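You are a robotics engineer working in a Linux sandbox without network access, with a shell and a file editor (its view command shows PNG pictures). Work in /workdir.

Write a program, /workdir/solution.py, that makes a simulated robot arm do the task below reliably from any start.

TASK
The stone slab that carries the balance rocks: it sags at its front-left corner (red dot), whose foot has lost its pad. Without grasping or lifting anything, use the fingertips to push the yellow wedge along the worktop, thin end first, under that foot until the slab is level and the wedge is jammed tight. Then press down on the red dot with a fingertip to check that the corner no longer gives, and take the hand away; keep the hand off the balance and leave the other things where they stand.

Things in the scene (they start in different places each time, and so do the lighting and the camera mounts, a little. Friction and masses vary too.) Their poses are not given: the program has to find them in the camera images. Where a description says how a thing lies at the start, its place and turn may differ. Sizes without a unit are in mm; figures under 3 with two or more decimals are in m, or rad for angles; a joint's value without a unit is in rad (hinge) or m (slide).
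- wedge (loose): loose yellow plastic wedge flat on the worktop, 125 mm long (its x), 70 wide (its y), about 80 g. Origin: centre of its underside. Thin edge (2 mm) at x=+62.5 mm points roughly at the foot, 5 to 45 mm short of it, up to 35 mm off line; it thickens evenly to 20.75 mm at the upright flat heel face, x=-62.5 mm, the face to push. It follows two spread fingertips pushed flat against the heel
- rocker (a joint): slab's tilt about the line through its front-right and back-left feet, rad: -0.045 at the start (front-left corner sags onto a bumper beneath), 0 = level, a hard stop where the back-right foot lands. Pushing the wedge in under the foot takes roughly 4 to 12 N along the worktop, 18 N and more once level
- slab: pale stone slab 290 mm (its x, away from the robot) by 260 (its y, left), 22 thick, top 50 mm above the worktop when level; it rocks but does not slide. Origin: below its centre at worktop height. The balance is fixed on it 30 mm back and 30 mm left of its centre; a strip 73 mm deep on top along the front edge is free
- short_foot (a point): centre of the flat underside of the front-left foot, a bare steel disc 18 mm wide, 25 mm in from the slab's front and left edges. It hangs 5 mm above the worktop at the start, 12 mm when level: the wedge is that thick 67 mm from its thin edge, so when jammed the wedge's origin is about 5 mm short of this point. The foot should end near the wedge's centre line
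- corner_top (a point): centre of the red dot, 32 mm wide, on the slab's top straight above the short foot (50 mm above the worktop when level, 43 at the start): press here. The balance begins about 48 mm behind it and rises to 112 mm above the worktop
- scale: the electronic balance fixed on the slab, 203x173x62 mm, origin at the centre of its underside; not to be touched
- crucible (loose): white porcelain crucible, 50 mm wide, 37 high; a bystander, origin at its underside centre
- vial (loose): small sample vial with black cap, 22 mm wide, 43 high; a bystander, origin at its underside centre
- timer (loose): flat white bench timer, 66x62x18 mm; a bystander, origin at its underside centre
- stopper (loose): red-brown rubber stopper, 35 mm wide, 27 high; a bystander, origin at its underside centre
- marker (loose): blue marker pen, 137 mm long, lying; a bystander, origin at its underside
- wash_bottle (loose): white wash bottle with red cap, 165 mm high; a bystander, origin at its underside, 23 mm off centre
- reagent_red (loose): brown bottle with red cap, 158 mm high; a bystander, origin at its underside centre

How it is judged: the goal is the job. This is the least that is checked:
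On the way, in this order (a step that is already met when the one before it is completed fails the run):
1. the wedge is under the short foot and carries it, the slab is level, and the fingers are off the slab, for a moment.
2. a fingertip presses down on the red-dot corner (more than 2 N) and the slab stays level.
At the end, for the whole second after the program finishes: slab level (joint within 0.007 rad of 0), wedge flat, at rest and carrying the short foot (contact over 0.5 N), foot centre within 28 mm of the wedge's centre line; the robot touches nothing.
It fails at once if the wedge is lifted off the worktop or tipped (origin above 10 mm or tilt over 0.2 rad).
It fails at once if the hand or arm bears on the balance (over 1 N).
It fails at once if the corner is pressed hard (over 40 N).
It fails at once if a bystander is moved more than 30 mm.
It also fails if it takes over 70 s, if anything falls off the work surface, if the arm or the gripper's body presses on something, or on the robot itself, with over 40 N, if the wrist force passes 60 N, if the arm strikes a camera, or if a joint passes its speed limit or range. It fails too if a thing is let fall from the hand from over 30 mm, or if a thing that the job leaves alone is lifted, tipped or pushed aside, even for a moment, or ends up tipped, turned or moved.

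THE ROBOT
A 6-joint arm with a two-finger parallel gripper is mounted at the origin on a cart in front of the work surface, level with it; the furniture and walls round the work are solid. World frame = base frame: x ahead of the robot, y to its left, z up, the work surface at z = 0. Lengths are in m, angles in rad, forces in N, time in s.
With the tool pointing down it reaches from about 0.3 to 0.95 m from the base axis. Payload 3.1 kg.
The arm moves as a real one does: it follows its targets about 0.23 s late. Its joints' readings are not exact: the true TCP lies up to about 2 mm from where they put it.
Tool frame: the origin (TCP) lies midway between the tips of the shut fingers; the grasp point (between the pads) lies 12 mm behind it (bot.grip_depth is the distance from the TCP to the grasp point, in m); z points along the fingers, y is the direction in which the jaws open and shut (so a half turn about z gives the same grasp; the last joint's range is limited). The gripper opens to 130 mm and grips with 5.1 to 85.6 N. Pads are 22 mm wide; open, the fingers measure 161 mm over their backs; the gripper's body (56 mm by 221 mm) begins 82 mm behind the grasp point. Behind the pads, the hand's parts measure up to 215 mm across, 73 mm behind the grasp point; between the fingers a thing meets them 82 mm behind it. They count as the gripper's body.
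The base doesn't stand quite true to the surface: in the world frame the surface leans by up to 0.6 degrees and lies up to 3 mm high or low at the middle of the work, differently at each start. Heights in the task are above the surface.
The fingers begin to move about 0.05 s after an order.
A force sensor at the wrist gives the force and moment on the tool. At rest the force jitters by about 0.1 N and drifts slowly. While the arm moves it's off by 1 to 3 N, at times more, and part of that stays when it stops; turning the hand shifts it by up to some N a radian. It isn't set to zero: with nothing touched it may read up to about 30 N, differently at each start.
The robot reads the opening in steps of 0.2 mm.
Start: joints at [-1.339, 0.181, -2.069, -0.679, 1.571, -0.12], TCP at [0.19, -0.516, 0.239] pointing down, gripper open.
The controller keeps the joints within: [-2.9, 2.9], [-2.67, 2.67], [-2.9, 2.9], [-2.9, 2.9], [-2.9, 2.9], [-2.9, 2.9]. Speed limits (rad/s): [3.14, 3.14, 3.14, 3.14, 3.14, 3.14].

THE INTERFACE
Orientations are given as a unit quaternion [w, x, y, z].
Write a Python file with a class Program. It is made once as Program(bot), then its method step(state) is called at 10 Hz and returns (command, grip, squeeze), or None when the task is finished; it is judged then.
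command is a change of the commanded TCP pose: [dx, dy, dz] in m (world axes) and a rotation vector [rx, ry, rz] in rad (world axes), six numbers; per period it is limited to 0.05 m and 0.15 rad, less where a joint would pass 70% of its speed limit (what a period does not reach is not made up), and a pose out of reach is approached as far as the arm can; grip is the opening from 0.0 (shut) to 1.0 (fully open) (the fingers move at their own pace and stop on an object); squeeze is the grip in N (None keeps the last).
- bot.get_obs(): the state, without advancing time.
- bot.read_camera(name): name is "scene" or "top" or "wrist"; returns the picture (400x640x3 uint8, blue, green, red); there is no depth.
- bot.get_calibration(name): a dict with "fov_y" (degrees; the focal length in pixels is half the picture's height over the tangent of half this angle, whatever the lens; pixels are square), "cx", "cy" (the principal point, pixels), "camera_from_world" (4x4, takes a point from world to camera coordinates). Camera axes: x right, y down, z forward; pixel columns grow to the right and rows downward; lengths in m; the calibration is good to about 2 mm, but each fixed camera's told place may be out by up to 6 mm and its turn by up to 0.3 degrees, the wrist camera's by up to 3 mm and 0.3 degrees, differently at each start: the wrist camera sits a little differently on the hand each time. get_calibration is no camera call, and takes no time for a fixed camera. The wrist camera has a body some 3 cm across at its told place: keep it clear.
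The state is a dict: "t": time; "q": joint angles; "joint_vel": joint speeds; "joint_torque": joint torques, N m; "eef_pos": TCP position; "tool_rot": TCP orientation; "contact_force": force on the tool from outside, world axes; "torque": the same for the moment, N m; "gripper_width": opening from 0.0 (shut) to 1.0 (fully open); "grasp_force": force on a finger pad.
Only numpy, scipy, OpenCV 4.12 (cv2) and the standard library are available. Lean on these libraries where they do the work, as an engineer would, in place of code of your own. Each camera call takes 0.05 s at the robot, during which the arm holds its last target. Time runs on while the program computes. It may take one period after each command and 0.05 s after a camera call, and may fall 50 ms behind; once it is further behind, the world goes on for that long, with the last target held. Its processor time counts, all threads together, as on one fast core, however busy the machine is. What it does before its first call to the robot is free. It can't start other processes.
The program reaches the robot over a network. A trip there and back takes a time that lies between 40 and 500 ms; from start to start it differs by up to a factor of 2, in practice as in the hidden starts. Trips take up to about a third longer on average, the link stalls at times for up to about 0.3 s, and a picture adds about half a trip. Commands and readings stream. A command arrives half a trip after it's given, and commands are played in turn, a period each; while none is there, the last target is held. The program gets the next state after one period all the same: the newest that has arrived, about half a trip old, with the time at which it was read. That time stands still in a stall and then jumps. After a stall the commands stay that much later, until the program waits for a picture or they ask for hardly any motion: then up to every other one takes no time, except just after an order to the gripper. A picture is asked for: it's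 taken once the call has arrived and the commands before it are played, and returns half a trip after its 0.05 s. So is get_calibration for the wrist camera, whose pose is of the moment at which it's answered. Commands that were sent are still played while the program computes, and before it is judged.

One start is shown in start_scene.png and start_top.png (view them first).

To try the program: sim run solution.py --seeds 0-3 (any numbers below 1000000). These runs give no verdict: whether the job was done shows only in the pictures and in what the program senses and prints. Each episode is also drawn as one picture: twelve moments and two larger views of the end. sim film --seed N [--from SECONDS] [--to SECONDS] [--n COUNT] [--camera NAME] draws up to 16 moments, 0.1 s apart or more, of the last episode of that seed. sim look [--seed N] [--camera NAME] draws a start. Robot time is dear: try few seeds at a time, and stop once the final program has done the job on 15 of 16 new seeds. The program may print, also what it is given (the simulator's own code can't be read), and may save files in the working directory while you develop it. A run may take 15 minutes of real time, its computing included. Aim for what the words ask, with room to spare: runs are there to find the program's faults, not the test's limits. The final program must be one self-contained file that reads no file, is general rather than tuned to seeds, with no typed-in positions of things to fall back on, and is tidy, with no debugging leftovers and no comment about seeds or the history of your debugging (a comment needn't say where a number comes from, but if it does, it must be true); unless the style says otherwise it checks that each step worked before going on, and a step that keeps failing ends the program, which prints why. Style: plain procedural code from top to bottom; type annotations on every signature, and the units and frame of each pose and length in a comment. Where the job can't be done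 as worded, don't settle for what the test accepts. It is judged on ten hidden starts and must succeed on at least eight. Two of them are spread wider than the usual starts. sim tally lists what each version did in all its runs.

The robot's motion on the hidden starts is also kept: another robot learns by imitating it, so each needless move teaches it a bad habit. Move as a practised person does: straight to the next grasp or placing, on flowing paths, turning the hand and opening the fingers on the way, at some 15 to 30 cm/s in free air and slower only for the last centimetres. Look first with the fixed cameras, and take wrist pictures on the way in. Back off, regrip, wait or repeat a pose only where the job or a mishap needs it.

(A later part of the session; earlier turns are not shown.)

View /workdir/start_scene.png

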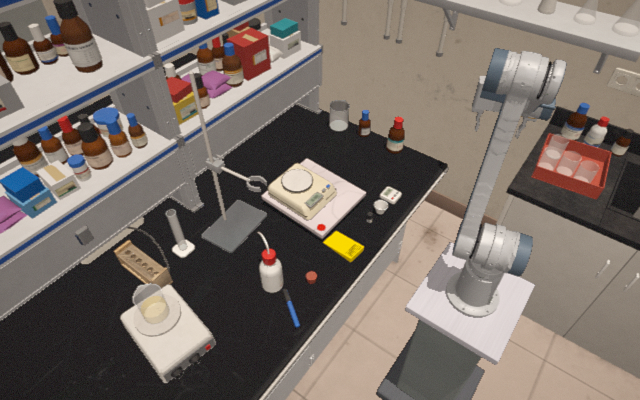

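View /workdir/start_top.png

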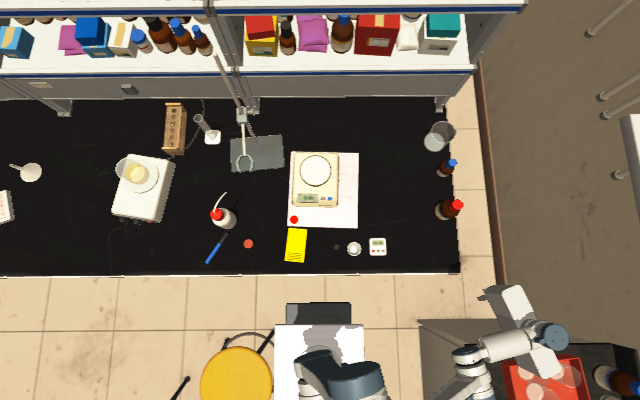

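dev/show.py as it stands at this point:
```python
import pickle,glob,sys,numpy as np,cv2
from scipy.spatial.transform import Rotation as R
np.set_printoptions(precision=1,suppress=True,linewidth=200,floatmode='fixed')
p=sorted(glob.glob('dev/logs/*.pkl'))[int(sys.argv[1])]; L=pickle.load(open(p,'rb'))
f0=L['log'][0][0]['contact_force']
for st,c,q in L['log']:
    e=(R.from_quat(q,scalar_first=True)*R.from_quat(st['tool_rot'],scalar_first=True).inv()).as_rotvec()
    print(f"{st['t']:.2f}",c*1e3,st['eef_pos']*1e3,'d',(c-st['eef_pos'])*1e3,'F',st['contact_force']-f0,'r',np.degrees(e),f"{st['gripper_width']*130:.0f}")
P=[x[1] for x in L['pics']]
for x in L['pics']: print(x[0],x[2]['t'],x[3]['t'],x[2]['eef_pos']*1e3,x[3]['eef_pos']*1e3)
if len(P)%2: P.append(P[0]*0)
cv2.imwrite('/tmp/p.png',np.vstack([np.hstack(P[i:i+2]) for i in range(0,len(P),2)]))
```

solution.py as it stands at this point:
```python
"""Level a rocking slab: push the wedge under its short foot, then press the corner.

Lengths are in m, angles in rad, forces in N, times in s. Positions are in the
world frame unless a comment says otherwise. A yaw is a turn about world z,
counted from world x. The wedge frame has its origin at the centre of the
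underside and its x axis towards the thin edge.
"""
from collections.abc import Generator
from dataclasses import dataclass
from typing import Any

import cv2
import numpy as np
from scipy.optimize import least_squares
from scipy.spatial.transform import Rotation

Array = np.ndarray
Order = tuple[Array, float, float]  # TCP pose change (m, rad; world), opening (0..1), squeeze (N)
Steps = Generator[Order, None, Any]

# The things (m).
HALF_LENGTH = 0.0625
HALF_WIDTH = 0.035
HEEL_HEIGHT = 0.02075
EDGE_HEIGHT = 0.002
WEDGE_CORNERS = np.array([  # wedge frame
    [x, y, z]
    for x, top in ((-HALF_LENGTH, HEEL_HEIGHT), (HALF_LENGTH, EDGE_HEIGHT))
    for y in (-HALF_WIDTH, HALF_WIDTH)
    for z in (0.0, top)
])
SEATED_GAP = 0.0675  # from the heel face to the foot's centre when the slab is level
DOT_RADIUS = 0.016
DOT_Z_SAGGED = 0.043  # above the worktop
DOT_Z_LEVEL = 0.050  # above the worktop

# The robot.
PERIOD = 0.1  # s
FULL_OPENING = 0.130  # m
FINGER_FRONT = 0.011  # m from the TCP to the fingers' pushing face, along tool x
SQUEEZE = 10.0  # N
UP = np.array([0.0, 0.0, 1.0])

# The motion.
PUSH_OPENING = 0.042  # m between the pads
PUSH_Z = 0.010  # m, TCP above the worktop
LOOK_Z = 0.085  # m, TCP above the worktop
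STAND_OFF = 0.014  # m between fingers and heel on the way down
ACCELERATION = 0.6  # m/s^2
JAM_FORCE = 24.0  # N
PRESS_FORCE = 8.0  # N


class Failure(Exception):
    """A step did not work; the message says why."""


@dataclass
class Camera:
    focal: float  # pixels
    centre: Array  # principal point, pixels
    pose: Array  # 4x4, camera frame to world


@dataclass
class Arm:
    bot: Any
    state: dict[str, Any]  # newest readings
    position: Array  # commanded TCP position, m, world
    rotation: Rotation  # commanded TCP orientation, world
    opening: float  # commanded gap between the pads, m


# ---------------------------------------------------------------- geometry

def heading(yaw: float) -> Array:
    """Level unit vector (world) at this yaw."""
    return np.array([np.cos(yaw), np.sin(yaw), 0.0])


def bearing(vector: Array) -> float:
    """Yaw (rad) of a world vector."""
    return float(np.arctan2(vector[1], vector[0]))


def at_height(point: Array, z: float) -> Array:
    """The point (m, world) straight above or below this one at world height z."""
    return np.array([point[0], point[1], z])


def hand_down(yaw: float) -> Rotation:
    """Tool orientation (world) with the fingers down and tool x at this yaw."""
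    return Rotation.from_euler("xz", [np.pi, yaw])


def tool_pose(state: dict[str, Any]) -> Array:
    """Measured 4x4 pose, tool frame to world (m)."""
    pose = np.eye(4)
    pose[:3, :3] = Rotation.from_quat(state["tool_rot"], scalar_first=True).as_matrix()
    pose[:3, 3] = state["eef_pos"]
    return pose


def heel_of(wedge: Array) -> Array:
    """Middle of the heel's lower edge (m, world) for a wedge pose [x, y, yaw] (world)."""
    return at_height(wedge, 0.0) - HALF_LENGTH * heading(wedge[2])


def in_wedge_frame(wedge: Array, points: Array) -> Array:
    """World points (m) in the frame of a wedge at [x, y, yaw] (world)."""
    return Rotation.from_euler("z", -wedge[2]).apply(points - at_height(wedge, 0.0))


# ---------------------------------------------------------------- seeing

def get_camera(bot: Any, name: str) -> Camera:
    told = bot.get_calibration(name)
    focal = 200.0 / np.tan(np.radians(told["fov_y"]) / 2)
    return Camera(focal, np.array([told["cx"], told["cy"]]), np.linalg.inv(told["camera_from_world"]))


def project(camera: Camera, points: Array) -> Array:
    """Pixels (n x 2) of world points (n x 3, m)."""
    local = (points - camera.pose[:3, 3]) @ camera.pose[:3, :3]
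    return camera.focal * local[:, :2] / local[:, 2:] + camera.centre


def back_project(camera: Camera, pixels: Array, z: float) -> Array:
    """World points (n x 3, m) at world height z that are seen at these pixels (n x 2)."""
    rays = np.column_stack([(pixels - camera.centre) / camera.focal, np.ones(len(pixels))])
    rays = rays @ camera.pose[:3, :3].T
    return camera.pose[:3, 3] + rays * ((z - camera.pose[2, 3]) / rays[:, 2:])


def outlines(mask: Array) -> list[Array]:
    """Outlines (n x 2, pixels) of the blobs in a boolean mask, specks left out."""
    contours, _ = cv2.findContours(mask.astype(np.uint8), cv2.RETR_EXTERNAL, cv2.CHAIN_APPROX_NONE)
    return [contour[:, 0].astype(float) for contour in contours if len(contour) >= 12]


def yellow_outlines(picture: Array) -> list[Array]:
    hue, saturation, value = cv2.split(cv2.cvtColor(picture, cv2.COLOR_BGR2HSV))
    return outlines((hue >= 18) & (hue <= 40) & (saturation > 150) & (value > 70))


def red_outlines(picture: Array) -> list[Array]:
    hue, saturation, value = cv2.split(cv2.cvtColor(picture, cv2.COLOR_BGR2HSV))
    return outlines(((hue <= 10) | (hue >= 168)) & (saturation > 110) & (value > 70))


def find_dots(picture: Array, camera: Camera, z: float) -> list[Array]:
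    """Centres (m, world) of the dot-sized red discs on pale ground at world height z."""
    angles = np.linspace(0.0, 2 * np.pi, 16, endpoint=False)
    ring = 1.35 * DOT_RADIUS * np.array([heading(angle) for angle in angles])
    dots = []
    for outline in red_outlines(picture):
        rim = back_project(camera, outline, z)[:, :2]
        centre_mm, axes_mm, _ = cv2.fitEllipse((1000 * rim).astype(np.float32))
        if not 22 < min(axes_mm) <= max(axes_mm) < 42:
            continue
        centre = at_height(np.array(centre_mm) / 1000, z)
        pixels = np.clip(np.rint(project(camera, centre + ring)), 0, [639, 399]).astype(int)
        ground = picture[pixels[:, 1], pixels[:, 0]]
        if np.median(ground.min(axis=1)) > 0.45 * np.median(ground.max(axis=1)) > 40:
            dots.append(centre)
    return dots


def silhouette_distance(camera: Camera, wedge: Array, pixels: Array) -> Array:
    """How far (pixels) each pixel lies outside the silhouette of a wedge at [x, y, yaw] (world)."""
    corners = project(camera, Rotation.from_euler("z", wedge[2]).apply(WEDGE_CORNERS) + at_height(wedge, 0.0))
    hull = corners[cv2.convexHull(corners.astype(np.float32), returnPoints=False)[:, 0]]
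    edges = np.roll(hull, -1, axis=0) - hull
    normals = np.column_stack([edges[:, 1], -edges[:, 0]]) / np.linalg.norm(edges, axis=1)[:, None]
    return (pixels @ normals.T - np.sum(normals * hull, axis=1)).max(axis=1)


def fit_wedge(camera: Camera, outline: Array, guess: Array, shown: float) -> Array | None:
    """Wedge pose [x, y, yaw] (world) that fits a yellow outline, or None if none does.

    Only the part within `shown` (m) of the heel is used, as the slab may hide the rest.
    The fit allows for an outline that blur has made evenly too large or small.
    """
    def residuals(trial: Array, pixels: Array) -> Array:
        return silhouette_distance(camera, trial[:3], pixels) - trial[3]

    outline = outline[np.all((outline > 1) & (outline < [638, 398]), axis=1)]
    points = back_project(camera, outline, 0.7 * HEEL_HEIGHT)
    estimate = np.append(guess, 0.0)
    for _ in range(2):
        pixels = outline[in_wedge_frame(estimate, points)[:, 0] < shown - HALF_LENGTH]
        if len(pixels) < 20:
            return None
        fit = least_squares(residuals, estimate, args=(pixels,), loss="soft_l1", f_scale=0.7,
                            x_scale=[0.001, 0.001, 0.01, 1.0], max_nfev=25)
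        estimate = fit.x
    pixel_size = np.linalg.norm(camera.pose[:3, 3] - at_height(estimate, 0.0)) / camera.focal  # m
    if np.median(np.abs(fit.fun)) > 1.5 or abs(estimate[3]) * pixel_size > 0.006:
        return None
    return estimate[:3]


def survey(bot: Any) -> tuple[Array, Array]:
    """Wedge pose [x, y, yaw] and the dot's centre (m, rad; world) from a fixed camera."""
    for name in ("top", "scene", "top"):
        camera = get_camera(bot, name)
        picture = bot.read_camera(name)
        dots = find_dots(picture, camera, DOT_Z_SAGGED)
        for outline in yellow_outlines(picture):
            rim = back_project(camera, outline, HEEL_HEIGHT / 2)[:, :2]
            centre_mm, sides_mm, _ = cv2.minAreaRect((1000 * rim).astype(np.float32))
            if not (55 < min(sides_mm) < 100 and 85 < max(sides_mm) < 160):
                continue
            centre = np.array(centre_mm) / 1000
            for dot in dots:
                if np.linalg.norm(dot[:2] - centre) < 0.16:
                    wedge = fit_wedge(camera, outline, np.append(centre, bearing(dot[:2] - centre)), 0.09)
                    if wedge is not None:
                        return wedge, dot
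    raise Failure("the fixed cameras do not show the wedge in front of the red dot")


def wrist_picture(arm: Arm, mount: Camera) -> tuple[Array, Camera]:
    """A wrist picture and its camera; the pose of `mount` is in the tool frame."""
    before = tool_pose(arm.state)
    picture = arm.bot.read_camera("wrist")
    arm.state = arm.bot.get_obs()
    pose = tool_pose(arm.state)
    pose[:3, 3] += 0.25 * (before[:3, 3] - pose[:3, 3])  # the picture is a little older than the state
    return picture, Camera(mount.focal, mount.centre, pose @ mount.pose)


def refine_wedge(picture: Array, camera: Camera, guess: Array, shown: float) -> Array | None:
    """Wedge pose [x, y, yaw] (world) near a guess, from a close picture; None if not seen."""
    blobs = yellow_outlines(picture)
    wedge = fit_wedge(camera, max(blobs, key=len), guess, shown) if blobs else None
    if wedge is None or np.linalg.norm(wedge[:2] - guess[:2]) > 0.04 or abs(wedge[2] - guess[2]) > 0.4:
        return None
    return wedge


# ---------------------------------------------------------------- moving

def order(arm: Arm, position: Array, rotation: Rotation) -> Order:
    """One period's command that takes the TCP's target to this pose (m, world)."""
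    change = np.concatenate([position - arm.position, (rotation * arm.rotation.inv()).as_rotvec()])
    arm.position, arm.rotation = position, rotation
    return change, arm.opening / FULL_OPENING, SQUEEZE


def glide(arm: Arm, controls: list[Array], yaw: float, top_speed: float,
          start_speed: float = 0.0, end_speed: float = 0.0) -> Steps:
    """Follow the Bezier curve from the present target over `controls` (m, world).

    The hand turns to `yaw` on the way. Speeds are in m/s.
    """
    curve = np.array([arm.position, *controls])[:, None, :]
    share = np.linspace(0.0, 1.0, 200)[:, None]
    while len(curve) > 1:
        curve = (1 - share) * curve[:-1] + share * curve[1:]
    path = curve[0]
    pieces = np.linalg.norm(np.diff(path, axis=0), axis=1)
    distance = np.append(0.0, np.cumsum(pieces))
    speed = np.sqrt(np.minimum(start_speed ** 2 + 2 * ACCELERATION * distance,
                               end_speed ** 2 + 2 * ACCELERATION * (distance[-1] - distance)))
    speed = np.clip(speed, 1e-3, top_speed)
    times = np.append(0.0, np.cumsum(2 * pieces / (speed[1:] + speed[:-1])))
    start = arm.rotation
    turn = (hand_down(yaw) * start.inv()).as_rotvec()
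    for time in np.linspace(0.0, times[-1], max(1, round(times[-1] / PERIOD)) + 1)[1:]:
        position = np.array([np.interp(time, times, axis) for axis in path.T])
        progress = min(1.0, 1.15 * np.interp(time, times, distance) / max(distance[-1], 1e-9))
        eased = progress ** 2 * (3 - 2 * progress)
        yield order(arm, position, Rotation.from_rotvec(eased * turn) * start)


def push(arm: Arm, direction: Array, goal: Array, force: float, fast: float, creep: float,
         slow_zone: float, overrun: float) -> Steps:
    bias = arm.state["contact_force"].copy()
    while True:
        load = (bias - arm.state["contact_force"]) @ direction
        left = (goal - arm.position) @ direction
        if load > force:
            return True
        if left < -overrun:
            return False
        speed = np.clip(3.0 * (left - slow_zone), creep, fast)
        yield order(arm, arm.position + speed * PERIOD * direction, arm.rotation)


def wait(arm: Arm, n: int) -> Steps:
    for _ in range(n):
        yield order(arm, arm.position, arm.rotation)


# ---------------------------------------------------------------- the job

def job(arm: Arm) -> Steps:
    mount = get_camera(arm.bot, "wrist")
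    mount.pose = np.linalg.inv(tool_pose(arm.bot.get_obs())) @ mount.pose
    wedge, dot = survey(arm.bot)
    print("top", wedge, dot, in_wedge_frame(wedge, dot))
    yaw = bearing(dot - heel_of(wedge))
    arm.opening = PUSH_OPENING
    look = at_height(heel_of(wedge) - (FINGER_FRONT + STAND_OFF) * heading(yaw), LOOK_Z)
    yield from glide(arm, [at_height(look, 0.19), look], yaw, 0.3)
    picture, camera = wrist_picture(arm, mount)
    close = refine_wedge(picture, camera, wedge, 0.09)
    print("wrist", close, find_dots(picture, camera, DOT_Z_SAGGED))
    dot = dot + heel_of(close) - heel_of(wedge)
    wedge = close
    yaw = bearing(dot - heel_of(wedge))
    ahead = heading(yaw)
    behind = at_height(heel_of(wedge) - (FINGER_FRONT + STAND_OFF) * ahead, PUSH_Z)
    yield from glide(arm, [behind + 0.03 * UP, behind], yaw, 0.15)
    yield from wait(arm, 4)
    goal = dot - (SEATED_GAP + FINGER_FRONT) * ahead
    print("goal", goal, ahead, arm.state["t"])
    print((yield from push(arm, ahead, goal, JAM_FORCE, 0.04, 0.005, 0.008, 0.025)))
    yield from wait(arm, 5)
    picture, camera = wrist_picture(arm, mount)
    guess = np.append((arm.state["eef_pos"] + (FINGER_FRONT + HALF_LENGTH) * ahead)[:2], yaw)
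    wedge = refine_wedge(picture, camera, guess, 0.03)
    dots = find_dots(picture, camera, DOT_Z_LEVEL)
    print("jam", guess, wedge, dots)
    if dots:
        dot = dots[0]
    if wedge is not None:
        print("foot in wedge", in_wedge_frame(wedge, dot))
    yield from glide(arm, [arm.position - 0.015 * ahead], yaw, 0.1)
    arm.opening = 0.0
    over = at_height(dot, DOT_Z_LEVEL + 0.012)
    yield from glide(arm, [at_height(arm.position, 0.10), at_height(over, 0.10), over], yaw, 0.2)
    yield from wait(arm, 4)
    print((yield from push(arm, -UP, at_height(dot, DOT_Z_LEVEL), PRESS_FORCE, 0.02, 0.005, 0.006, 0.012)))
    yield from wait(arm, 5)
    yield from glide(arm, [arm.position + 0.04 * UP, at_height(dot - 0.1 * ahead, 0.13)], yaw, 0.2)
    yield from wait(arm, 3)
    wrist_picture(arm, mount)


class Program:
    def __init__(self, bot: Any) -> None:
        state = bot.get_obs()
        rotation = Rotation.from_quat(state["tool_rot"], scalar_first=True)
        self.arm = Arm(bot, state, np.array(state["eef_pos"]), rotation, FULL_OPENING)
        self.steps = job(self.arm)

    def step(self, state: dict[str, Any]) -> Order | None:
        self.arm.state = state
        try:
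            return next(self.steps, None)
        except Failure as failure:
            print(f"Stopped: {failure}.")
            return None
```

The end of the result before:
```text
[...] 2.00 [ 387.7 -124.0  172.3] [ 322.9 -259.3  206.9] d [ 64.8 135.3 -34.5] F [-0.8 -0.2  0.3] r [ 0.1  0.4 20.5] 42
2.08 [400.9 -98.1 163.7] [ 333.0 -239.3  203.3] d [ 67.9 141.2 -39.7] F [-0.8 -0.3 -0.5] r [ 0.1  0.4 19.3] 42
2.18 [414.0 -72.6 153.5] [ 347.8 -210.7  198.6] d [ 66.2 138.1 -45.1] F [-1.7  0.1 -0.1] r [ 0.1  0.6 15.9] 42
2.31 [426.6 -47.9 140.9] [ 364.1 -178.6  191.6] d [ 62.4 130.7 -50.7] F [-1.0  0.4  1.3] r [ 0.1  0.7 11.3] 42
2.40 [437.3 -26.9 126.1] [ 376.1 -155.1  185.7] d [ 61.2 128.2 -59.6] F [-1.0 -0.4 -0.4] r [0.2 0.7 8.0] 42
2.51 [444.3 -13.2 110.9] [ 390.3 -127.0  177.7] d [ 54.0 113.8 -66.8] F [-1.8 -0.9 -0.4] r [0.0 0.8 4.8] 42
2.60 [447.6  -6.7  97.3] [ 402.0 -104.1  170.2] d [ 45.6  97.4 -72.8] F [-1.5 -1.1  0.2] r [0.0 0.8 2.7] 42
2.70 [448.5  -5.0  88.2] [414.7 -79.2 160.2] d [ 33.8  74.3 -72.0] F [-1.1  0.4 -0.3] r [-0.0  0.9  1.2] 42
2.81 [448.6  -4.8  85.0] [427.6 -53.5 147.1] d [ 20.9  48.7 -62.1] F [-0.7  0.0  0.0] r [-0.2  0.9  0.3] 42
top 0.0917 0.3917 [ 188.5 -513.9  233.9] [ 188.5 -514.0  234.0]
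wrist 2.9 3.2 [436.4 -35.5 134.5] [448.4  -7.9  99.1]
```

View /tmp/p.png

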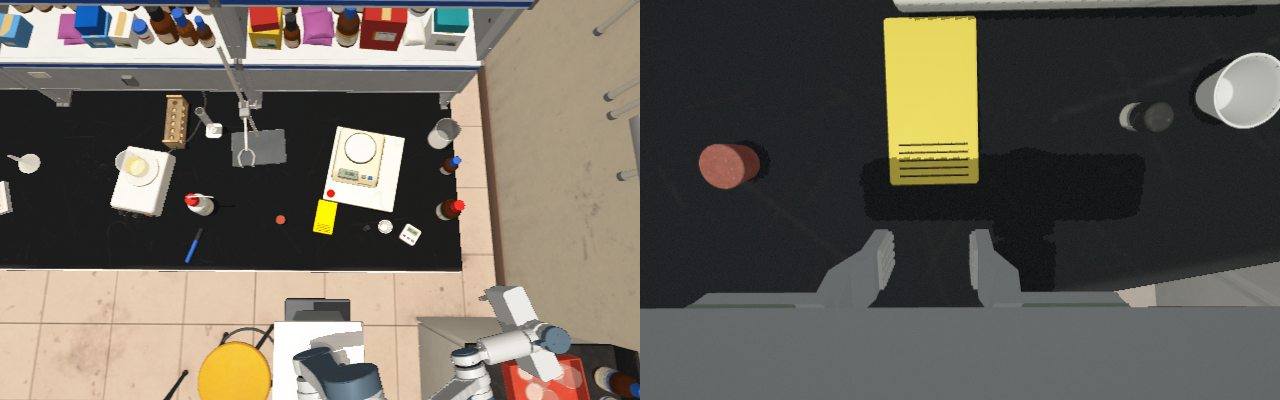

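```bash
cd /workdir; python3 - <<'E'
import pickle,glob,numpy as np,cv2
L=pickle.load(open(sorted(glob.glob('dev/logs/*.pkl'))[-1],'rb'))
p=L['pics'][1][1];h=cv2.cvtColor(p,cv2.COLOR_BGR2HSV)
for y,x in((50,290),(170,255),(160,90),(100,400),(3,400),(350,300)):print(p[y,x],h[y,x])
print(p[100,243:254]);print(p[178:190,300])
for i in [1,2,4,5]+list(range(7,27)):
    p=cv2.imread(f'pics/look_{i}.png')[110:310,240:400];h=cv2.cvtColor(p,cv2.COLOR_BGR2HSV)
    m=(h[...,0]>15)&(h[...,0]<42)&(h[...,2]>150)
    print(i,np.histogram(h[...,1][m],bins=np.arange(0,261,20))[0], np.median(h[...,0][m&(h[...,1]>180)]))
E
```

```text
[ 98 216 233] [ 26 148 233]
[ 55 139 153] [ 26 163 153]
[ 88 102 161] [  6 116 161]
[33 34 33] [60  8 34]
[127 137 136] [ 33  19 137]
[107 107 103] [ 90  10 107]
[[ 35  34  32]
 [ 37  36  35]
 [ 39  40  38]
 [ 47  94 104]
 [ 93 214 230]
 [100 219 235]
 [102 220 236]
 [101 220 236]
 [100 219 235]
 [102 220 236]
 [ 99 219 235]]
[[ 56 140 154]
 [ 58 142 155]
 [ 56 141 155]
 [ 55 141 155]
 [ 55 140 154]
 [ 50 120 133]
 [ 30  57  63]
 [ 25  23  20]
 [ 19  20  13]
 [ 19  15  16]
 [ 28  27  27]
 [ 21  18  17]]
1 [3296 1479 1571 1636   15    0    0    0    0    0    0    3  632] 29.0
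2 [ 493 3160  928    0    0    0    0    0   12   42   69   32  392] 27.0
4 [3047  641 1079 5603  956   38    0    0    0    0    0    0  656] 30.0
5 [  42 2259 1675  466    0    0    0    0    0    0    2    8  563] 27.0
7 [2779 1036  572 4205  174    0    0    0    0    0    0    0  627] 29.0
8 [ 302 1161 1014    3    0    0    0    0    0    0    1    1  511] 26.0
9 [2076  858  285  291    1    0    0    0    0    0    0   16  607] 29.0
10 [2351  651  677    0    0    0    0    0    0    2    7   18  494] 26.0
11 [1267  486  289  329   54    0    0    0    0    0    0    0  614] 30.0
12 [1037 1174  609    8    0    0    0    1    8   33   47   38  357] 28.0
13 [1493  423  512  192  257    1    0    0    0    0    0    0  605] 30.0
14 [1561 1212  444   89    0    0    0    0    0    0    0    8  453] 29.0
15 [1115  377  319  147    0    0    0    0    0   28   42   73  480] 30.0
16 [ 65 925 520   0   0   0   0   2  13  27  86  36 397] 28.0
17 [1791  708  339  342    3    0    0    0    0    0    0    0  643] 30.0
18 [1740  708  869    4    0    0    0    0    3    9   26   26  472] 28.0
19 [1740 1965  378  453  292   66    0    0    0    0    0    0  622] 30.0
20 [1289 2523 1219  586    0    0    0    0    0   12   36   50  460] 29.0
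21 [2210  629  315  246  167    0    0    0    0    0    0   13  590] 30.0
22 [733 577 726   0   0   0   0   0   0   0   4  13 494] 26.0
23 [2780  910  908 1331  113    0    0    0    0    0    1    2  599] 29.0
24 [  25 3172 1826  116    0    0    0    0    6   22   36   46  405] 27.0
25 [2634 1088  594  345  198    0    0    0    1    0    2    0  635] 30.0
26 [ 97 978 969   5   0   0   0   0   0   0   4   9 524] 27.0
```

```bash
cd /workdir; python3 - <<'E'
s=open('solution.py').read()
s=s.replace('''def yellow_outlines(picture: Array) -> list[Array]:''','''def yellow_outlines(picture: Array, least_saturation: int) -> list[Array]:''')
s=s.replace("(saturation > 150)","(saturation > least_saturation)")
s=s.replace("in yellow_outlines(picture):","in yellow_outlines(picture, 140):").replace("blobs = yellow_outlines(picture)","blobs = yellow_outlines(picture, 95)")
s=s.replace("LOOK_Z = 0.085","LOOK_Z = 0.050")
s=s.replace("[at_height(look, 0.19), look]","[at_height(0.2 * arm.position + 0.8 * look, 0.18), at_height(look, 0.16), look]")
s=s.replace("[behind + 0.03 * UP, behind]","[behind + 0.02 * UP, behind]")
open('solution.py','w').write(s)
E
cat solution.py dev/tail.py > dev/logged.py; sim run dev/logged.py --seeds 0; python3 dev/show.py -1 | tail -n +20
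```

View /tmp/p.png

```text
seed 0: ran (19.94 s)
  peaks (forces smoothed over 0.04 s; joint_speed as a share of its limit): {'wrist_N': 52.72, 'joint_speed': 0.26}
  printed:
    top [ 0.53442367 -0.02157755 -0.18218068] [ 0.61485901 -0.04173253  0.043     ] [ 0.08275578 -0.0052486   0.043     ]
    wrist [ 0.5254185  -0.02393926 -0.1901949 ] []
    goal [ 0.52930957 -0.02660137  0.043     ] [ 0.97626736 -0.21656879  0.        ] 4.2333
    True
    jam [ 0.61101131 -0.04675559 -0.21829847] [ 0.60865075 -0.04211687 -0.21317487] [array([ 0.61020862, -0.04312645,  0.05      ])]
    foot in wedge [ 0.0017362  -0.00065714  0.05      ]
    True
    /workdir/dev/logs/1799213134010861309.pkl
seed 0 drawn, picture: /workdir/pics/film_4_0.png
1 run
2.31 [425.2 -50.6 137.5] [ 363.0 -180.7  187.4] d [ 62.1 130.1 -49.9] F [-1.0  0.4  1.3] r [ 0.1  0.7 13.4] 42
2.40 [436.2 -28.9 119.6] [ 375.0 -157.3  181.9] d [ 61.3 128.3 -62.3] F [-1.0 -0.4 -0.4] r [ 0.1  0.7 10.3] 42
2.51 [443.8 -14.1  97.7] [ 389.2 -129.2  174.4] d [ 54.6 115.1 -76.7] F [-1.8 -0.9 -0.4] r [0.0 0.8 6.8] 42
2.60 [447.2  -7.5  77.6] [ 400.9 -106.3  167.0] d [ 46.3  98.8 -89.4] F [-1.5 -1.0  0.3] r [-0.0  0.8  4.3] 42
2.70 [448.3  -5.3  62.4] [413.6 -81.7 157.0] d [ 34.7  76.3 -94.6] F [-1.2  0.5 -0.2] r [-0.0  0.9  2.3] 42
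2.81 [448.5  -4.9  53.2] [426.8 -55.9 142.5] d [ 21.7  51.0 -89.3] F [-0.6 -0.0  0.4] r [-0.2  0.9  0.9] 42
2.90 [448.6  -4.8  50.0] [436.1 -37.5 126.7] d [ 12.5  32.7 -76.7] F [-0.2 -0.0  0.8] r [-0.2  0.9  0.3] 42
3.01 [447.2  -5.1  46.9] [443.6 -21.6 105.9] d [  3.7  16.5 -59.0] F [-1.7 -0.5  0.1] r [-0.2  0.8 -0.0] 42
3.43 [443.9  -5.8  37.6] [449.8  -5.8  58.5] d [ -5.9   0.0 -20.9] F [-1.3 -0.2 -0.0] r [-0.1  0.7 -0.2] 42
3.51 [440.6  -6.5  23.3] [449.9  -6.1  57.0] d [ -9.2  -0.4 -33.7] F [-1.1 -0.0 -0.1] r [-0.0  0.7 -0.1] 42
3.63 [439.7  -6.7  13.4] [449.8  -6.3  55.4] d [-10.1  -0.4 -42.0] F [-1.2 -0.5 -0.2] r [ 0.0  0.7 -0.1] 42
3.73 [439.6  -6.7  10.0] [449.2  -6.4  53.1] d [ -9.5  -0.3 -43.1] F [-1.2 -0.2  0.7] r [ 0.1  0.7 -0.1] 42
3.82 [439.6  -6.7  10.0] [447.5  -6.9  47.7] d [ -7.9   0.2 -37.7] F [-0.3 -0.4  0.9] r [ 0.1  0.7 -0.0] 42
3.92 [439.6  -6.7  10.0] [444.7  -7.5  37.4] d [ -5.1   0.8 -27.4] F [-1.6 -0.0 -0.0] r [ 0.1  0.7 -0.0] 42
4.03 [439.6  -6.7  10.0] [442.6  -7.9  27.6] d [ -3.0   1.2 -17.6] F [-1.4  0.2 -0.2] r [ 0.0  0.6 -0.0] 42
4.13 [439.6  -6.7  10.0] [441.4  -8.1  20.3] d [ -1.7   1.4 -10.3] F [-1.0 -1.2 -0.4] r [ 0.0  0.6 -0.0] 42
4.23 [443.5  -7.6  10.0] [441.0  -8.4  17.0] d [ 2.6  0.8 -7.0] F [-0.9 -0.6  0.0] r [ 0.1  0.6 -0.0] 42
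4.33 [447.4  -8.4  10.0] [440.9  -8.7  15.7] d [ 6.6  0.2 -5.7] F [-1.2 -0.3 -0.1] r [ 0.1  0.6 -0.0] 42
4.42 [451.4  -9.3  10.0] [440.9  -8.8  15.2] d [10.5 -0.5 -5.2] F [-1.3 -0.3 -0.1] r [ 0.1  0.6 -0.0] 42
4.53 [455.3 -10.2  10.0] [440.8  -9.0  14.9] d [14.5 -1.2 -4.9] F [-1.3 -0.3 -0.2] r [0.1 0.6 0.0] 42
4.61 [459.2 -11.0  10.0] [441.2  -9.2  14.9] d [18.0 -1.9 -4.9] F [-1.6 -0.1  0.3] r [0.1 0.6 0.0] 42
4.72 [463.1 -11.9  10.0] [443.9  -9.8  14.1] d [19.2 -2.1 -4.1] F [-1.3 -0.2  0.2] r [0.1 0.5 0.0] 42
4.83 [467.0 -12.8  10.0] [447.6 -10.7  13.6] d [19.4 -2.1 -3.6] F [-1.2 -0.3 -0.1] r [0.1 0.5 0.0] 42
4.93 [470.9 -13.6  10.0] [451.6 -11.6  13.8] d [19.3 -2.1 -3.8] F [-1.0  0.2  0.1] r [0.1 0.5 0.0] 42
5.02 [474.8 -14.5  10.0] [455.0 -12.3  14.0] d [19.8 -2.2 -4.0] F [-1.1 -0.5 -0.0] r [0.1 0.6 0.0] 42
5.12 [478.7 -15.4  10.0] [459.2 -13.2  14.2] d [19.5 -2.1 -4.2] F [-2.0 -0.3 -0.5] r [ 0.1  0.6 -0.0] 42
5.23 [482.6 -16.2  10.0] [463.5 -14.2  14.3] d [19.1 -2.0 -4.3] F [-1.3 -0.5 -0.1] r [ 0.1  0.6 -0.0] 42
5.33 [486.5 -17.1  10.0] [467.2 -15.0  14.4] d [19.3 -2.1 -4.4] F [-1.5 -0.1 -0.8] r [ 0.1  0.6 -0.0] 42
5.43 [490.4 -18.0  10.0] [471.5 -15.9  14.5] d [19.0 -2.0 -4.5] F [-1.5 -0.5 -0.3] r [ 0.1  0.6 -0.0] 42
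5.53 [494.3 -18.8  10.0] [475.0 -16.8  14.5] d [19.3 -2.1 -4.5] F [-1.5 -0.5  0.1] r [ 0.1  0.6 -0.0] 42
5.60 [498.2 -19.7  10.0] [478.0 -17.4  14.5] d [20.2 -2.3 -4.5] F [-1.7 -0.1  0.0] r [ 0.1  0.6 -0.0] 42
5.72 [502.1 -20.6  10.0] [482.5 -18.4  14.5] d [19.6 -2.2 -4.5] F [-1.1 -0.6 -0.0] r [0.1 0.6 0.0] 42
5.83 [506.0 -21.4  10.0] [486.8 -19.4  14.5] d [19.2 -2.1 -4.5] F [-1.4 -0.4 -0.1] r [0.1 0.6 0.0] 42
5.93 [509.9 -22.3  10.0] [490.6 -20.1  14.5] d [19.4 -2.2 -4.5] F [-4.0  0.5  3.0] r [ 0.1  0.6 -0.0] 42
6.03 [513.4 -23.1  10.0] [494.6 -21.0  14.5] d [18.8 -2.1 -4.5] F [-3.8  0.5  1.4] r [ 0.1  0.6 -0.0] 42
6.13 [515.8 -23.6  10.0] [498.5 -21.9  14.5] d [17.3 -1.7 -4.5] F [-3.4 -0.0 -1.0] r [ 0.1  0.6 -0.0] 42
6.22 [517.5 -24.0  10.0] [502.3 -22.8  14.7] d [15.2 -1.2 -4.7] F [-3.3 -0.5 -1.0] r [0.1 0.6 0.0] 42
6.33 [518.7 -24.3  10.0] [506.7 -23.8  15.0] d [12.0 -0.5 -5.0] F [-3.2  0.0 -0.8] r [0.1 0.7 0.0] 42
6.41 [519.6 -24.4  10.0] [509.7 -24.4  15.3] d [ 9.8  0.0 -5.3] F [-2.9  0.0 -1.2] r [0.1 0.7 0.0] 42
6.53 [520.1 -24.6  10.0] [513.6 -25.3  15.4] d [ 6.5  0.8 -5.4] F [-2.9 -0.3 -1.3] r [0.1 0.7 0.0] 42
6.62 [520.6 -24.7  10.0] [516.1 -25.9  15.1] d [ 4.6  1.2 -5.1] F [-2.9  0.1 -1.1] r [0.1 0.7 0.0] 42
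6.72 [521.1 -24.8  10.0] [517.9 -26.3  14.9] d [ 3.2  1.5 -4.9] F [-2.4  0.2 -1.2] r [0.1 0.6 0.0] 42
6.82 [521.6 -24.9  10.0] [519.1 -26.5  14.7] d [ 2.5  1.6 -4.7] F [-2.8  0.1 -1.5] r [0.1 0.6 0.0] 42
6.93 [522.1 -25.0  10.0] [520.2 -26.8  14.6] d [ 1.9  1.8 -4.6] F [-2.7  0.3 -1.0] r [0.1 0.6 0.0] 42
7.01 [522.6 -25.1  10.0] [520.8 -26.9  14.6] d [ 1.8  1.8 -4.6] F [-2.9  0.0 -1.3] r [0.1 0.6 0.0] 42
7.13 [523.1 -25.2  10.0] [521.5 -27.1  14.6] d [ 1.6  1.8 -4.6] F [-3.0  0.2 -1.1] r [0.1 0.6 0.0] 42
7.23 [523.6 -25.3  10.0] [522.1 -27.2  14.6] d [ 1.5  1.9 -4.6] F [-2.6  0.4 -1.4] r [0.1 0.6 0.0] 42
7.33 [524.0 -25.4  10.0] [522.6 -27.3  14.6] d [ 1.5  1.9 -4.6] F [-2.6  0.0 -1.5] r [0.1 0.6 0.0] 42
7.42 [524.5 -25.5  10.0] [523.0 -27.4  14.6] d [ 1.5  1.8 -4.6] F [-2.7  0.1 -1.5] r [0.1 0.6 0.0] 42
7.51 [525.0 -25.6  10.0] [523.4 -27.5  14.6] d [ 1.6  1.8 -4.6] F [-2.6  0.2 -1.5] r [0.1 0.6 0.0] 42
7.62 [525.5 -25.8  10.0] [523.9 -27.6  14.6] d [ 1.6  1.8 -4.6] F [-2.4  0.2 -1.4] r [0.1 0.6 0.0] 42
7.73 [526.0 -25.9  10.0] [524.5 -27.7  14.6] d [ 1.5  1.9 -4.6] F [-2.5  0.4 -1.4] r [0.1 0.6 0.0] 42
7.80 [526.5 -26.0  10.0] [524.9 -27.8  14.6] d [ 1.6  1.8 -4.6] F [-2.3  0.4 -1.4] r [0.1 0.6 0.0] 42
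7.92 [527.0 -26.1  10.0] [525.5 -27.9  14.6] d [ 1.5  1.9 -4.6] F [-2.4  0.3 -1.3] r [0.1 0.6 0.0] 42
8.03 [527.5 -26.2  10.0] [526.0 -28.1  14.6] d [ 1.5  1.9 -4.6] F [-2.6  0.0 -1.4] r [0.1 0.6 0.0] 42
8.11 [527.9 -26.3  10.0] [526.4 -28.1  14.6] d [ 1.6  1.8 -4.6] F [-2.4  0.2 -1.3] r [0.1 0.6 0.0] 42
8.20 [528.4 -26.4  10.0] [526.8 -28.2  14.6] d [ 1.6  1.8 -4.6] F [-2.6  0.1 -1.3] r [0.1 0.6 0.0] 42
8.31 [528.9 -26.5  10.0] [527.3 -28.3  14.6] d [ 1.6  1.8 -4.6] F [-2.8 -0.0 -1.1] r [0.1 0.6 0.0] 42
8.43 [529.4 -26.6  10.0] [527.9 -28.5  14.6] d [ 1.5  1.9 -4.6] F [-2.7 -0.1 -1.2] r [0.1 0.6 0.0] 42
8.53 [529.9 -26.7  10.0] [528.4 -28.6  14.6] d [ 1.5  1.9 -4.6] F [-2.6  0.2 -1.4] r [0.1 0.6 0.0] 42
8.62 [530.4 -26.8  10.0] [528.9 -28.7  14.6] d [ 1.5  1.9 -4.6] F [-2.6 -0.2 -1.5] r [0.1 0.6 0.0] 42
8.72 [530.9 -26.9  10.0] [529.3 -28.8  14.6] d [ 1.6  1.8 -4.6] F [-2.6 -0.0 -1.2] r [0.1 0.6 0.0] 42
8.82 [531.4 -27.1  10.0] [529.8 -28.9  14.6] d [ 1.5  1.8 -4.6] F [-2.6  0.1 -1.6] r [0.1 0.6 0.0] 42
8.92 [531.9 -27.2  10.0] [530.3 -29.0  14.6] d [ 1.5  1.9 -4.6] F [-2.7  0.0 -1.3] r [0.1 0.6 0.0] 42
9.03 [532.3 -27.3  10.0] [530.8 -29.1  14.6] d [ 1.5  1.9 -4.6] F [-2.8 -0.2 -1.3] r [0.1 0.6 0.0] 42
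9.13 [532.8 -27.4  10.0] [531.4 -29.3  14.6] d [ 1.5  1.9 -4.6] F [-2.8 -0.1 -1.4] r [0.1 0.6 0.0] 42
9.21 [533.3 -27.5  10.0] [531.7 -29.3  14.6] d [ 1.6  1.8 -4.6] F [-2.8 -0.3 -1.5] r [0.1 0.6 0.0] 42
9.32 [533.8 -27.6  10.0] [532.4 -29.5  14.6] d [ 1.4  1.9 -4.6] F [-2.5  0.0 -0.9] r [0.1 0.6 0.0] 42
9.43 [534.3 -27.7  10.0] [532.9 -29.6  14.6] d [ 1.4  1.9 -4.6] F [-2.8  0.0 -0.9] r [0.1 0.6 0.0] 42
9.51 [534.8 -27.8  10.0] [533.2 -29.6  14.6] d [ 1.6  1.8 -4.6] F [-2.7  0.0 -1.1] r [0.1 0.6 0.0] 42
9.62 [535.3 -27.9  10.0] [533.8 -29.8  14.6] d [ 1.5  1.8 -4.6] F [-2.6 -0.0 -0.6] r [ 0.1  0.6 -0.0] 42
9.73 [535.8 -28.0  10.0] [534.3 -29.9  14.6] d [ 1.4  1.8 -4.6] F [-2.8 -0.2 -0.7] r [0.1 0.6 0.0] 42
9.83 [536.2 -28.1  10.0] [534.8 -30.0  14.6] d [ 1.4  1.8 -4.6] F [-2.8 -0.1 -0.4] r [0.1 0.6 0.0] 42
9.93 [536.7 -28.2  10.0] [535.3 -30.1  14.6] d [ 1.4  1.8 -4.6] F [-3.1 -0.1 -0.3] r [0.1 0.6 0.0] 42
10.03 [537.2 -28.4  10.0] [535.8 -30.2  14.6] d [ 1.5  1.8 -4.6] F [-3.1  0.0 -0.6] r [0.1 0.6 0.0] 42
10.11 [537.7 -28.5  10.0] [536.2 -30.3  14.6] d [ 1.5  1.8 -4.6] F [-3.0  0.1 -0.1] r [0.1 0.6 0.0] 42
10.23 [538.2 -28.6  10.0] [536.6 -30.4  14.6] d [ 1.6  1.8 -4.6] F [-4.8  0.4  1.7] r [0.1 0.6 0.0] 42
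10.33 [538.7 -28.7  10.0] [536.9 -30.4  14.6] d [ 1.8  1.7 -4.6] F [-6.5  0.6  3.6] r [ 0.1  0.6 -0.0] 42
10.43 [539.2 -28.8  10.0] [537.1 -30.5  14.6] d [ 2.0  1.7 -4.6] F [-8.5  0.9  5.8] r [ 0.1  0.6 -0.0] 42
10.53 [539.7 -28.9  10.0] [537.3 -30.5  14.5] d [ 2.3  1.6 -4.5] F [-10.5   1.3   7.8] r [ 0.1  0.5 -0.0] 42
10.63 [540.2 -29.0  10.0] [537.6 -30.5  14.5] d [ 2.6  1.5 -4.5] F [-12.6   1.5  10.4] r [ 0.1  0.5 -0.0] 42
10.72 [540.6 -29.1  10.0] [537.7 -30.6  14.5] d [ 2.9  1.4 -4.5] F [-14.4   1.9  12.5] r [ 0.1  0.5 -0.0] 42
10.82 [541.1 -29.2  10.0] [537.9 -30.6  14.5] d [ 3.2  1.4 -4.5] F [-16.9   2.2  15.0] r [ 0.1  0.5 -0.0] 42
10.93 [541.6 -29.3  10.0] [538.1 -30.6  14.5] d [ 3.5  1.3 -4.5] F [-19.2   2.7  17.4] r [ 0.1  0.5 -0.0] 42
11.03 [542.1 -29.4  10.0] [538.3 -30.7  14.4] d [ 3.8  1.2 -4.4] F [-21.6   3.1  20.3] r [ 0.1  0.4 -0.0] 42
11.13 [542.6 -29.5  10.0] [538.5 -30.7  14.4] d [ 4.1  1.1 -4.4] F [-24.3   3.3  23.3] r [ 0.1  0.4 -0.0] 42
11.22 [542.6 -29.5  10.0] [538.6 -30.7  14.4] d [ 4.0  1.2 -4.4] F [-26.7   3.9  26.0] r [ 0.1  0.4 -0.0] 42
11.32 [542.6 -29.5  10.0] [538.8 -30.7  14.4] d [ 3.8  1.2 -4.4] F [-29.2   4.1  28.5] r [ 0.1  0.4 -0.0] 42
11.43 [542.6 -29.5  10.0] [538.9 -30.8  14.3] d [ 3.7  1.2 -4.3] F [-31.8   4.6  31.7] r [ 0.1  0.3 -0.0] 42
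11.52 [542.6 -29.5  10.0] [539.1 -30.8  14.3] d [ 3.5  1.2 -4.3] F [-34.5   5.1  34.8] r [ 0.1  0.3 -0.0] 42
11.63 [542.6 -29.5  10.0] [539.2 -30.8  14.3] d [ 3.4  1.3 -4.3] F [-36.2   5.4  37.2] r [ 0.1  0.3 -0.0] 42
11.72 [539.3 -28.8  10.0] [539.2 -30.8  14.3] d [ 0.1  2.0 -4.3] F [-36.2   5.4  37.2] r [ 0.1  0.3 -0.0] 42
12.17 [531.2 -27.0  10.0] [539.3 -30.8  14.3] d [-8.0  3.8 -4.3] F [-36.9   5.6  38.1] r [ 0.1  0.3 -0.0] 42
12.27 [527.9 -26.3  10.0] [539.2 -30.8  14.3] d [-11.3   4.5  -4.3] F [-37.0   5.4  38.2] r [ 0.1  0.3 -0.0] 42
12.37 [528.0 -26.3  12.9] [539.3 -30.8  14.3] d [-11.3   4.5  -1.4] F [-36.8   5.6  38.2] r [ 0.1  0.3 -0.0] 42
12.46 [528.4 -26.4  21.4] [539.2 -30.8  14.3] d [-10.8   4.4   7.1] F [-26.1   4.5  27.3] r [ 0.1  0.3 -0.0] 42
12.56 [530.5 -26.8  35.3] [538.7 -30.8  15.0] d [-8.2  4.0 20.3] F [-0.8 -0.0  0.7] r [ 0.1  0.7 -0.0] 42
12.66 [536.3 -28.0  53.1] [534.7 -30.1  14.3] d [ 1.6  2.1 38.8] F [-0.9 -0.4  0.1] r [ 0.1  0.6 -0.0] 30
12.76 [546.7 -30.1  69.2] [531.3 -29.5  15.2] d [15.3 -0.7 54.0] F [-1.7 -0.1 -0.8] r [ 0.1  0.5 -0.0] 6
12.88 [561.6 -33.2  80.9] [530.9 -29.4  22.2] d [30.7 -3.8 58.7] F [-1.0 -0.3 -0.4] r [0.1 0.6 0.0] 0
12.97 [579.7 -36.9  86.0] [530.0 -29.2  31.5] d [49.7 -7.7 54.5] F [-1.3 -0.6 -0.6] r [0.1 0.4 0.0] 0
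13.05 [597.6 -40.5  82.4] [532.7 -29.7  41.5] d [ 64.9 -10.9  40.9] F [-1.5 -0.5 -0.0] r [0.1 0.4 0.0] 0
13.18 [607.5 -42.6  72.9] [541.9 -31.4  59.8] d [ 65.6 -11.2  13.1] F [-1.6 -0.0  0.7] r [0.1 0.5 0.0] 0
13.28 [610.0 -43.1  64.9] [553.3 -33.4  72.6] d [56.8 -9.7 -7.7] F [-2.0  0.2 -0.0] r [0.1 0.6 0.0] 0
13.38 [610.2 -43.1  62.0] [566.9 -36.2  81.3] d [ 43.3  -7.0 -19.3] F [-1.4  0.4  0.6] r [0.1 0.6 0.0] 0
13.43 [610.2 -43.1  62.0] [575.4 -37.9  84.6] d [ 34.8  -5.2 -22.6] F [-2.1 -0.0  1.7] r [0.1 0.7 0.0] 0
13.57 [610.2 -43.1  62.0] [594.0 -41.7  84.2] d [ 16.2  -1.4 -22.2] F [-0.8 -0.3  0.6] r [0.1 0.8 0.0] 0
13.67 [610.2 -43.1  62.0] [602.5 -43.6  78.2] d [  7.7   0.5 -16.2] F [-0.3 -0.3  0.4] r [0.1 0.7 0.0] 0
13.77 [610.2 -43.1  62.0] [606.0 -44.4  71.6] d [ 4.2  1.3 -9.6] F [-1.2 -0.4 -0.2] r [0.1 0.4 0.0] 0
13.88 [610.2 -43.1  60.2] [608.8 -45.0  68.4] d [ 1.5  1.8 -8.2] F [-1.3  0.0  0.1] r [0.1 0.5 0.0] 0
13.97 [610.2 -43.1  58.9] [610.0 -45.2  67.3] d [ 0.2  2.1 -8.4] F [-1.7 -0.2  0.7] r [0.1 0.5 0.0] 0
14.07 [610.2 -43.1  58.1] [610.6 -45.3  66.9] d [-0.4  2.2 -8.9] F [-1.2  0.0  0.3] r [0.1 0.6 0.0] 0
14.18 [610.2 -43.1  57.4] [611.0 -45.4  66.7] d [-0.8  2.3 -9.2] F [-1.3 -0.1  0.4] r [0.1 0.6 0.0] 0
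14.28 [610.2 -43.1  56.9] [611.2 -45.5  65.9] d [-1.0  2.3 -9.0] F [-1.3 -0.3  0.3] r [0.1 0.6 0.0] 0
14.36 [610.2 -43.1  56.4] [611.4 -45.5  65.1] d [-1.2  2.4 -8.6] F [-1.2 -0.3  0.1] r [0.1 0.6 0.0] 0
14.47 [610.2 -43.1  55.9] [611.7 -45.6  64.1] d [-1.5  2.5 -8.1] F [-1.1 -0.5  0.3] r [0.1 0.7 0.0] 0
14.57 [610.2 -43.1  55.4] [611.9 -45.6  63.3] d [-1.7  2.5 -7.8] F [-1.2 -0.5  0.3] r [0.1 0.7 0.0] 0
14.66 [610.2 -43.1  54.9] [612.1 -45.7  62.8] d [-1.9  2.5 -7.8] F [-1.3 -0.4  0.0] r [0.1 0.7 0.0] 0
14.77 [610.2 -43.1  54.4] [612.3 -45.7  62.2] d [-2.0  2.6 -7.8] F [-1.1 -0.2  0.2] r [0.1 0.7 0.0] 0
14.87 [610.2 -43.1  53.9] [612.2 -45.7  61.7] d [-2.0  2.5 -7.8] F [-1.2 -0.4  0.0] r [0.1 0.7 0.0] 0
14.97 [610.2 -43.1  53.4] [611.8 -45.6  60.9] d [-1.6  2.5 -7.5] F [-1.2 -0.3  0.3] r [0.1 0.7 0.0] 0
15.06 [610.2 -43.1  52.9] [611.6 -45.6  60.3] d [-1.4  2.4 -7.4] F [-1.2 -0.2  0.3] r [0.1 0.6 0.0] 0
15.18 [610.2 -43.1  52.4] [611.4 -45.5  59.6] d [-1.2  2.4 -7.2] F [-1.3 -0.3  0.4] r [0.1 0.6 0.0] 0
15.28 [610.2 -43.1  51.9] [611.4 -45.5  59.1] d [-1.1  2.4 -7.1] F [-1.1 -0.4  0.3] r [0.1 0.6 0.0] 0
15.38 [610.2 -43.1  51.4] [611.3 -45.5  58.6] d [-1.1  2.4 -7.1] F [-1.1 -0.5  0.2] r [0.1 0.6 0.0] 0
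15.47 [610.2 -43.1  50.9] [611.3 -45.5  58.0] d [-1.1  2.4 -7.1] F [-1.3 -0.5  0.2] r [0.1 0.6 0.0] 0
15.57 [610.2 -43.1  50.4] [611.3 -45.5  57.5] d [-1.1  2.4 -7.1] F [-1.2 -0.7  0.3] r [0.1 0.6 0.0] 0
15.66 [610.2 -43.1  49.9] [611.3 -45.5  57.1] d [-1.1  2.4 -7.2] F [-0.7 -0.4 -0.0] r [0.1 0.6 0.0] 0
15.77 [610.2 -43.1  49.4] [611.3 -45.5  56.6] d [-1.0  2.4 -7.1] F [-0.8 -0.3  0.2] r [0.1 0.6 0.0] 0
15.87 [610.2 -43.1  48.9] [611.2 -45.5  56.1] d [-1.0  2.4 -7.1] F [-1.1 -0.1  0.1] r [0.1 0.6 0.0] 0
15.97 [610.2 -43.1  48.4] [611.2 -45.5  55.5] d [-1.0  2.4 -7.1] F [-1.1  0.1  0.2] r [0.1 0.6 0.0] 0
16.05 [610.2 -43.1  47.9] [611.3 -45.5  55.2] d [-1.1  2.4 -7.2] F [-1.2 -0.2  0.2] r [0.1 0.6 0.0] 0
16.16 [610.2 -43.1  47.4] [611.2 -45.5  54.6] d [-1.0  2.4 -7.2] F [-1.1 -0.1  0.2] r [0.1 0.6 0.0] 0
16.27 [610.2 -43.1  46.9] [611.3 -45.5  54.1] d [-1.0  2.4 -7.1] F [-1.9 -0.3  2.1] r [0.1 0.6 0.0] 0
16.38 [610.2 -43.1  46.9] [611.3 -45.5  54.0] d [-1.1  2.4 -7.1] F [-7.3  0.4  8.8] r [ 0.1  0.7 -0.1] 0
16.40 [610.2 -43.1  46.9] [611.3 -45.5  54.0] d [-1.1  2.4 -7.1] F [-8.2  0.6 10.1] r [ 0.1  0.7 -0.1] 0
16.57 [610.2 -43.1  46.9] [611.3 -45.5  54.0] d [-1.1  2.4 -7.0] F [-14.3   1.8  18.9] r [ 0.1  0.7 -0.1] 0
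16.67 [610.2 -43.1  46.9] [611.3 -45.5  53.9] d [-1.1  2.4 -7.0] F [-17.3   2.4  23.1] r [ 0.1  0.8 -0.1] 0
16.77 [610.2 -43.1  46.9] [611.4 -45.5  53.9] d [-1.2  2.4 -7.0] F [-18.9   2.6  25.2] r [ 0.1  0.8 -0.1] 0
16.88 [610.1 -43.1  50.1] [611.4 -45.5  53.9] d [-1.3  2.4 -3.8] F [-19.4   2.8  25.9] r [ 0.1  0.8 -0.1] 0
16.98 [608.0 -42.6  59.1] [611.4 -45.5  53.9] d [-3.4  2.9  5.2] F [-19.7   2.7  26.2] r [ 0.1  0.8 -0.1] 0
17.07 [600.6 -41.0  72.4] [611.4 -45.5  53.9] d [-10.8   4.5  18.5] F [-19.8   2.9  26.2] r [ 0.1  0.8 -0.1] 0
17.18 [587.1 -38.0  86.6] [611.4 -45.5  53.9] d [-24.3   7.5  32.7] F [-19.7   2.8  26.3] r [ 0.1  0.8 -0.1] 0
17.25 [571.3 -34.5  98.7] [611.4 -45.5  53.9] d [-40.1  11.0  44.7] F [-17.1   2.4  21.2] r [ 0.1  0.8 -0.1] 0
17.36 [554.4 -30.8 109.2] [610.0 -45.4  55.1] d [-55.6  14.6  54.1] F [-0.8 -0.7 -1.7] r [ 0.1  0.6 -0.1] 0
17.47 [537.2 -26.9 118.4] [606.9 -44.8  63.8] d [-69.7  17.9  54.6] F [-0.0 -0.6 -1.0] r [ 0.1  0.6 -0.1] 0
17.57 [523.7 -23.9 125.0] [598.9 -43.4  76.9] d [-75.3  19.5  48.1] F [-0.7  0.2 -0.7] r [ 0.1  0.6 -0.0] 0
17.68 [515.4 -22.1 128.7] [587.4 -41.3  89.6] d [-72.0  19.2  39.2] F [-1.2  0.4  0.0] r [0.1 0.7 0.0] 0
17.77 [512.6 -21.5 130.0] [574.4 -38.6 100.5] d [-61.8  17.2  29.5] F [-1.1 -0.4 -0.3] r [0.1 0.7 0.0] 0
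17.88 [512.6 -21.5 130.0] [557.5 -34.9 112.1] d [-44.9  13.4  17.9] F [-0.7  0.1 -0.1] r [0.1 0.7 0.0] 0
17.98 [512.6 -21.5 130.0] [542.4 -31.3 120.9] d [-29.8   9.9   9.1] F [-2.0  0.2  0.9] r [0.1 0.7 0.0] 0
18.06 [512.6 -21.5 130.0] [531.9 -29.0 126.5] d [-19.3   7.5   3.5] F [-2.0 -0.0  0.5] r [0.1 0.7 0.0] 0
18.17 [512.6 -21.5 130.0] [522.2 -26.6 131.0] d [-9.7  5.1 -1.0] F [-1.6 -0.3 -0.1] r [0.1 0.7 0.0] 0
top 0.0917 0.3917 [ 188.5 -513.9  233.9] [ 188.5 -514.0  234.0]
wrist 3.0083 3.325 [443.6 -21.6 105.9] [449.5  -5.9  63.0]
wrist 11.725 12.075 [539.2 -30.8  14.3] [539.3 -30.8  14.3]
wrist 18.1667 18.5667 [522.2 -26.6 131.0] [513.9 -24.0 134.4]
```

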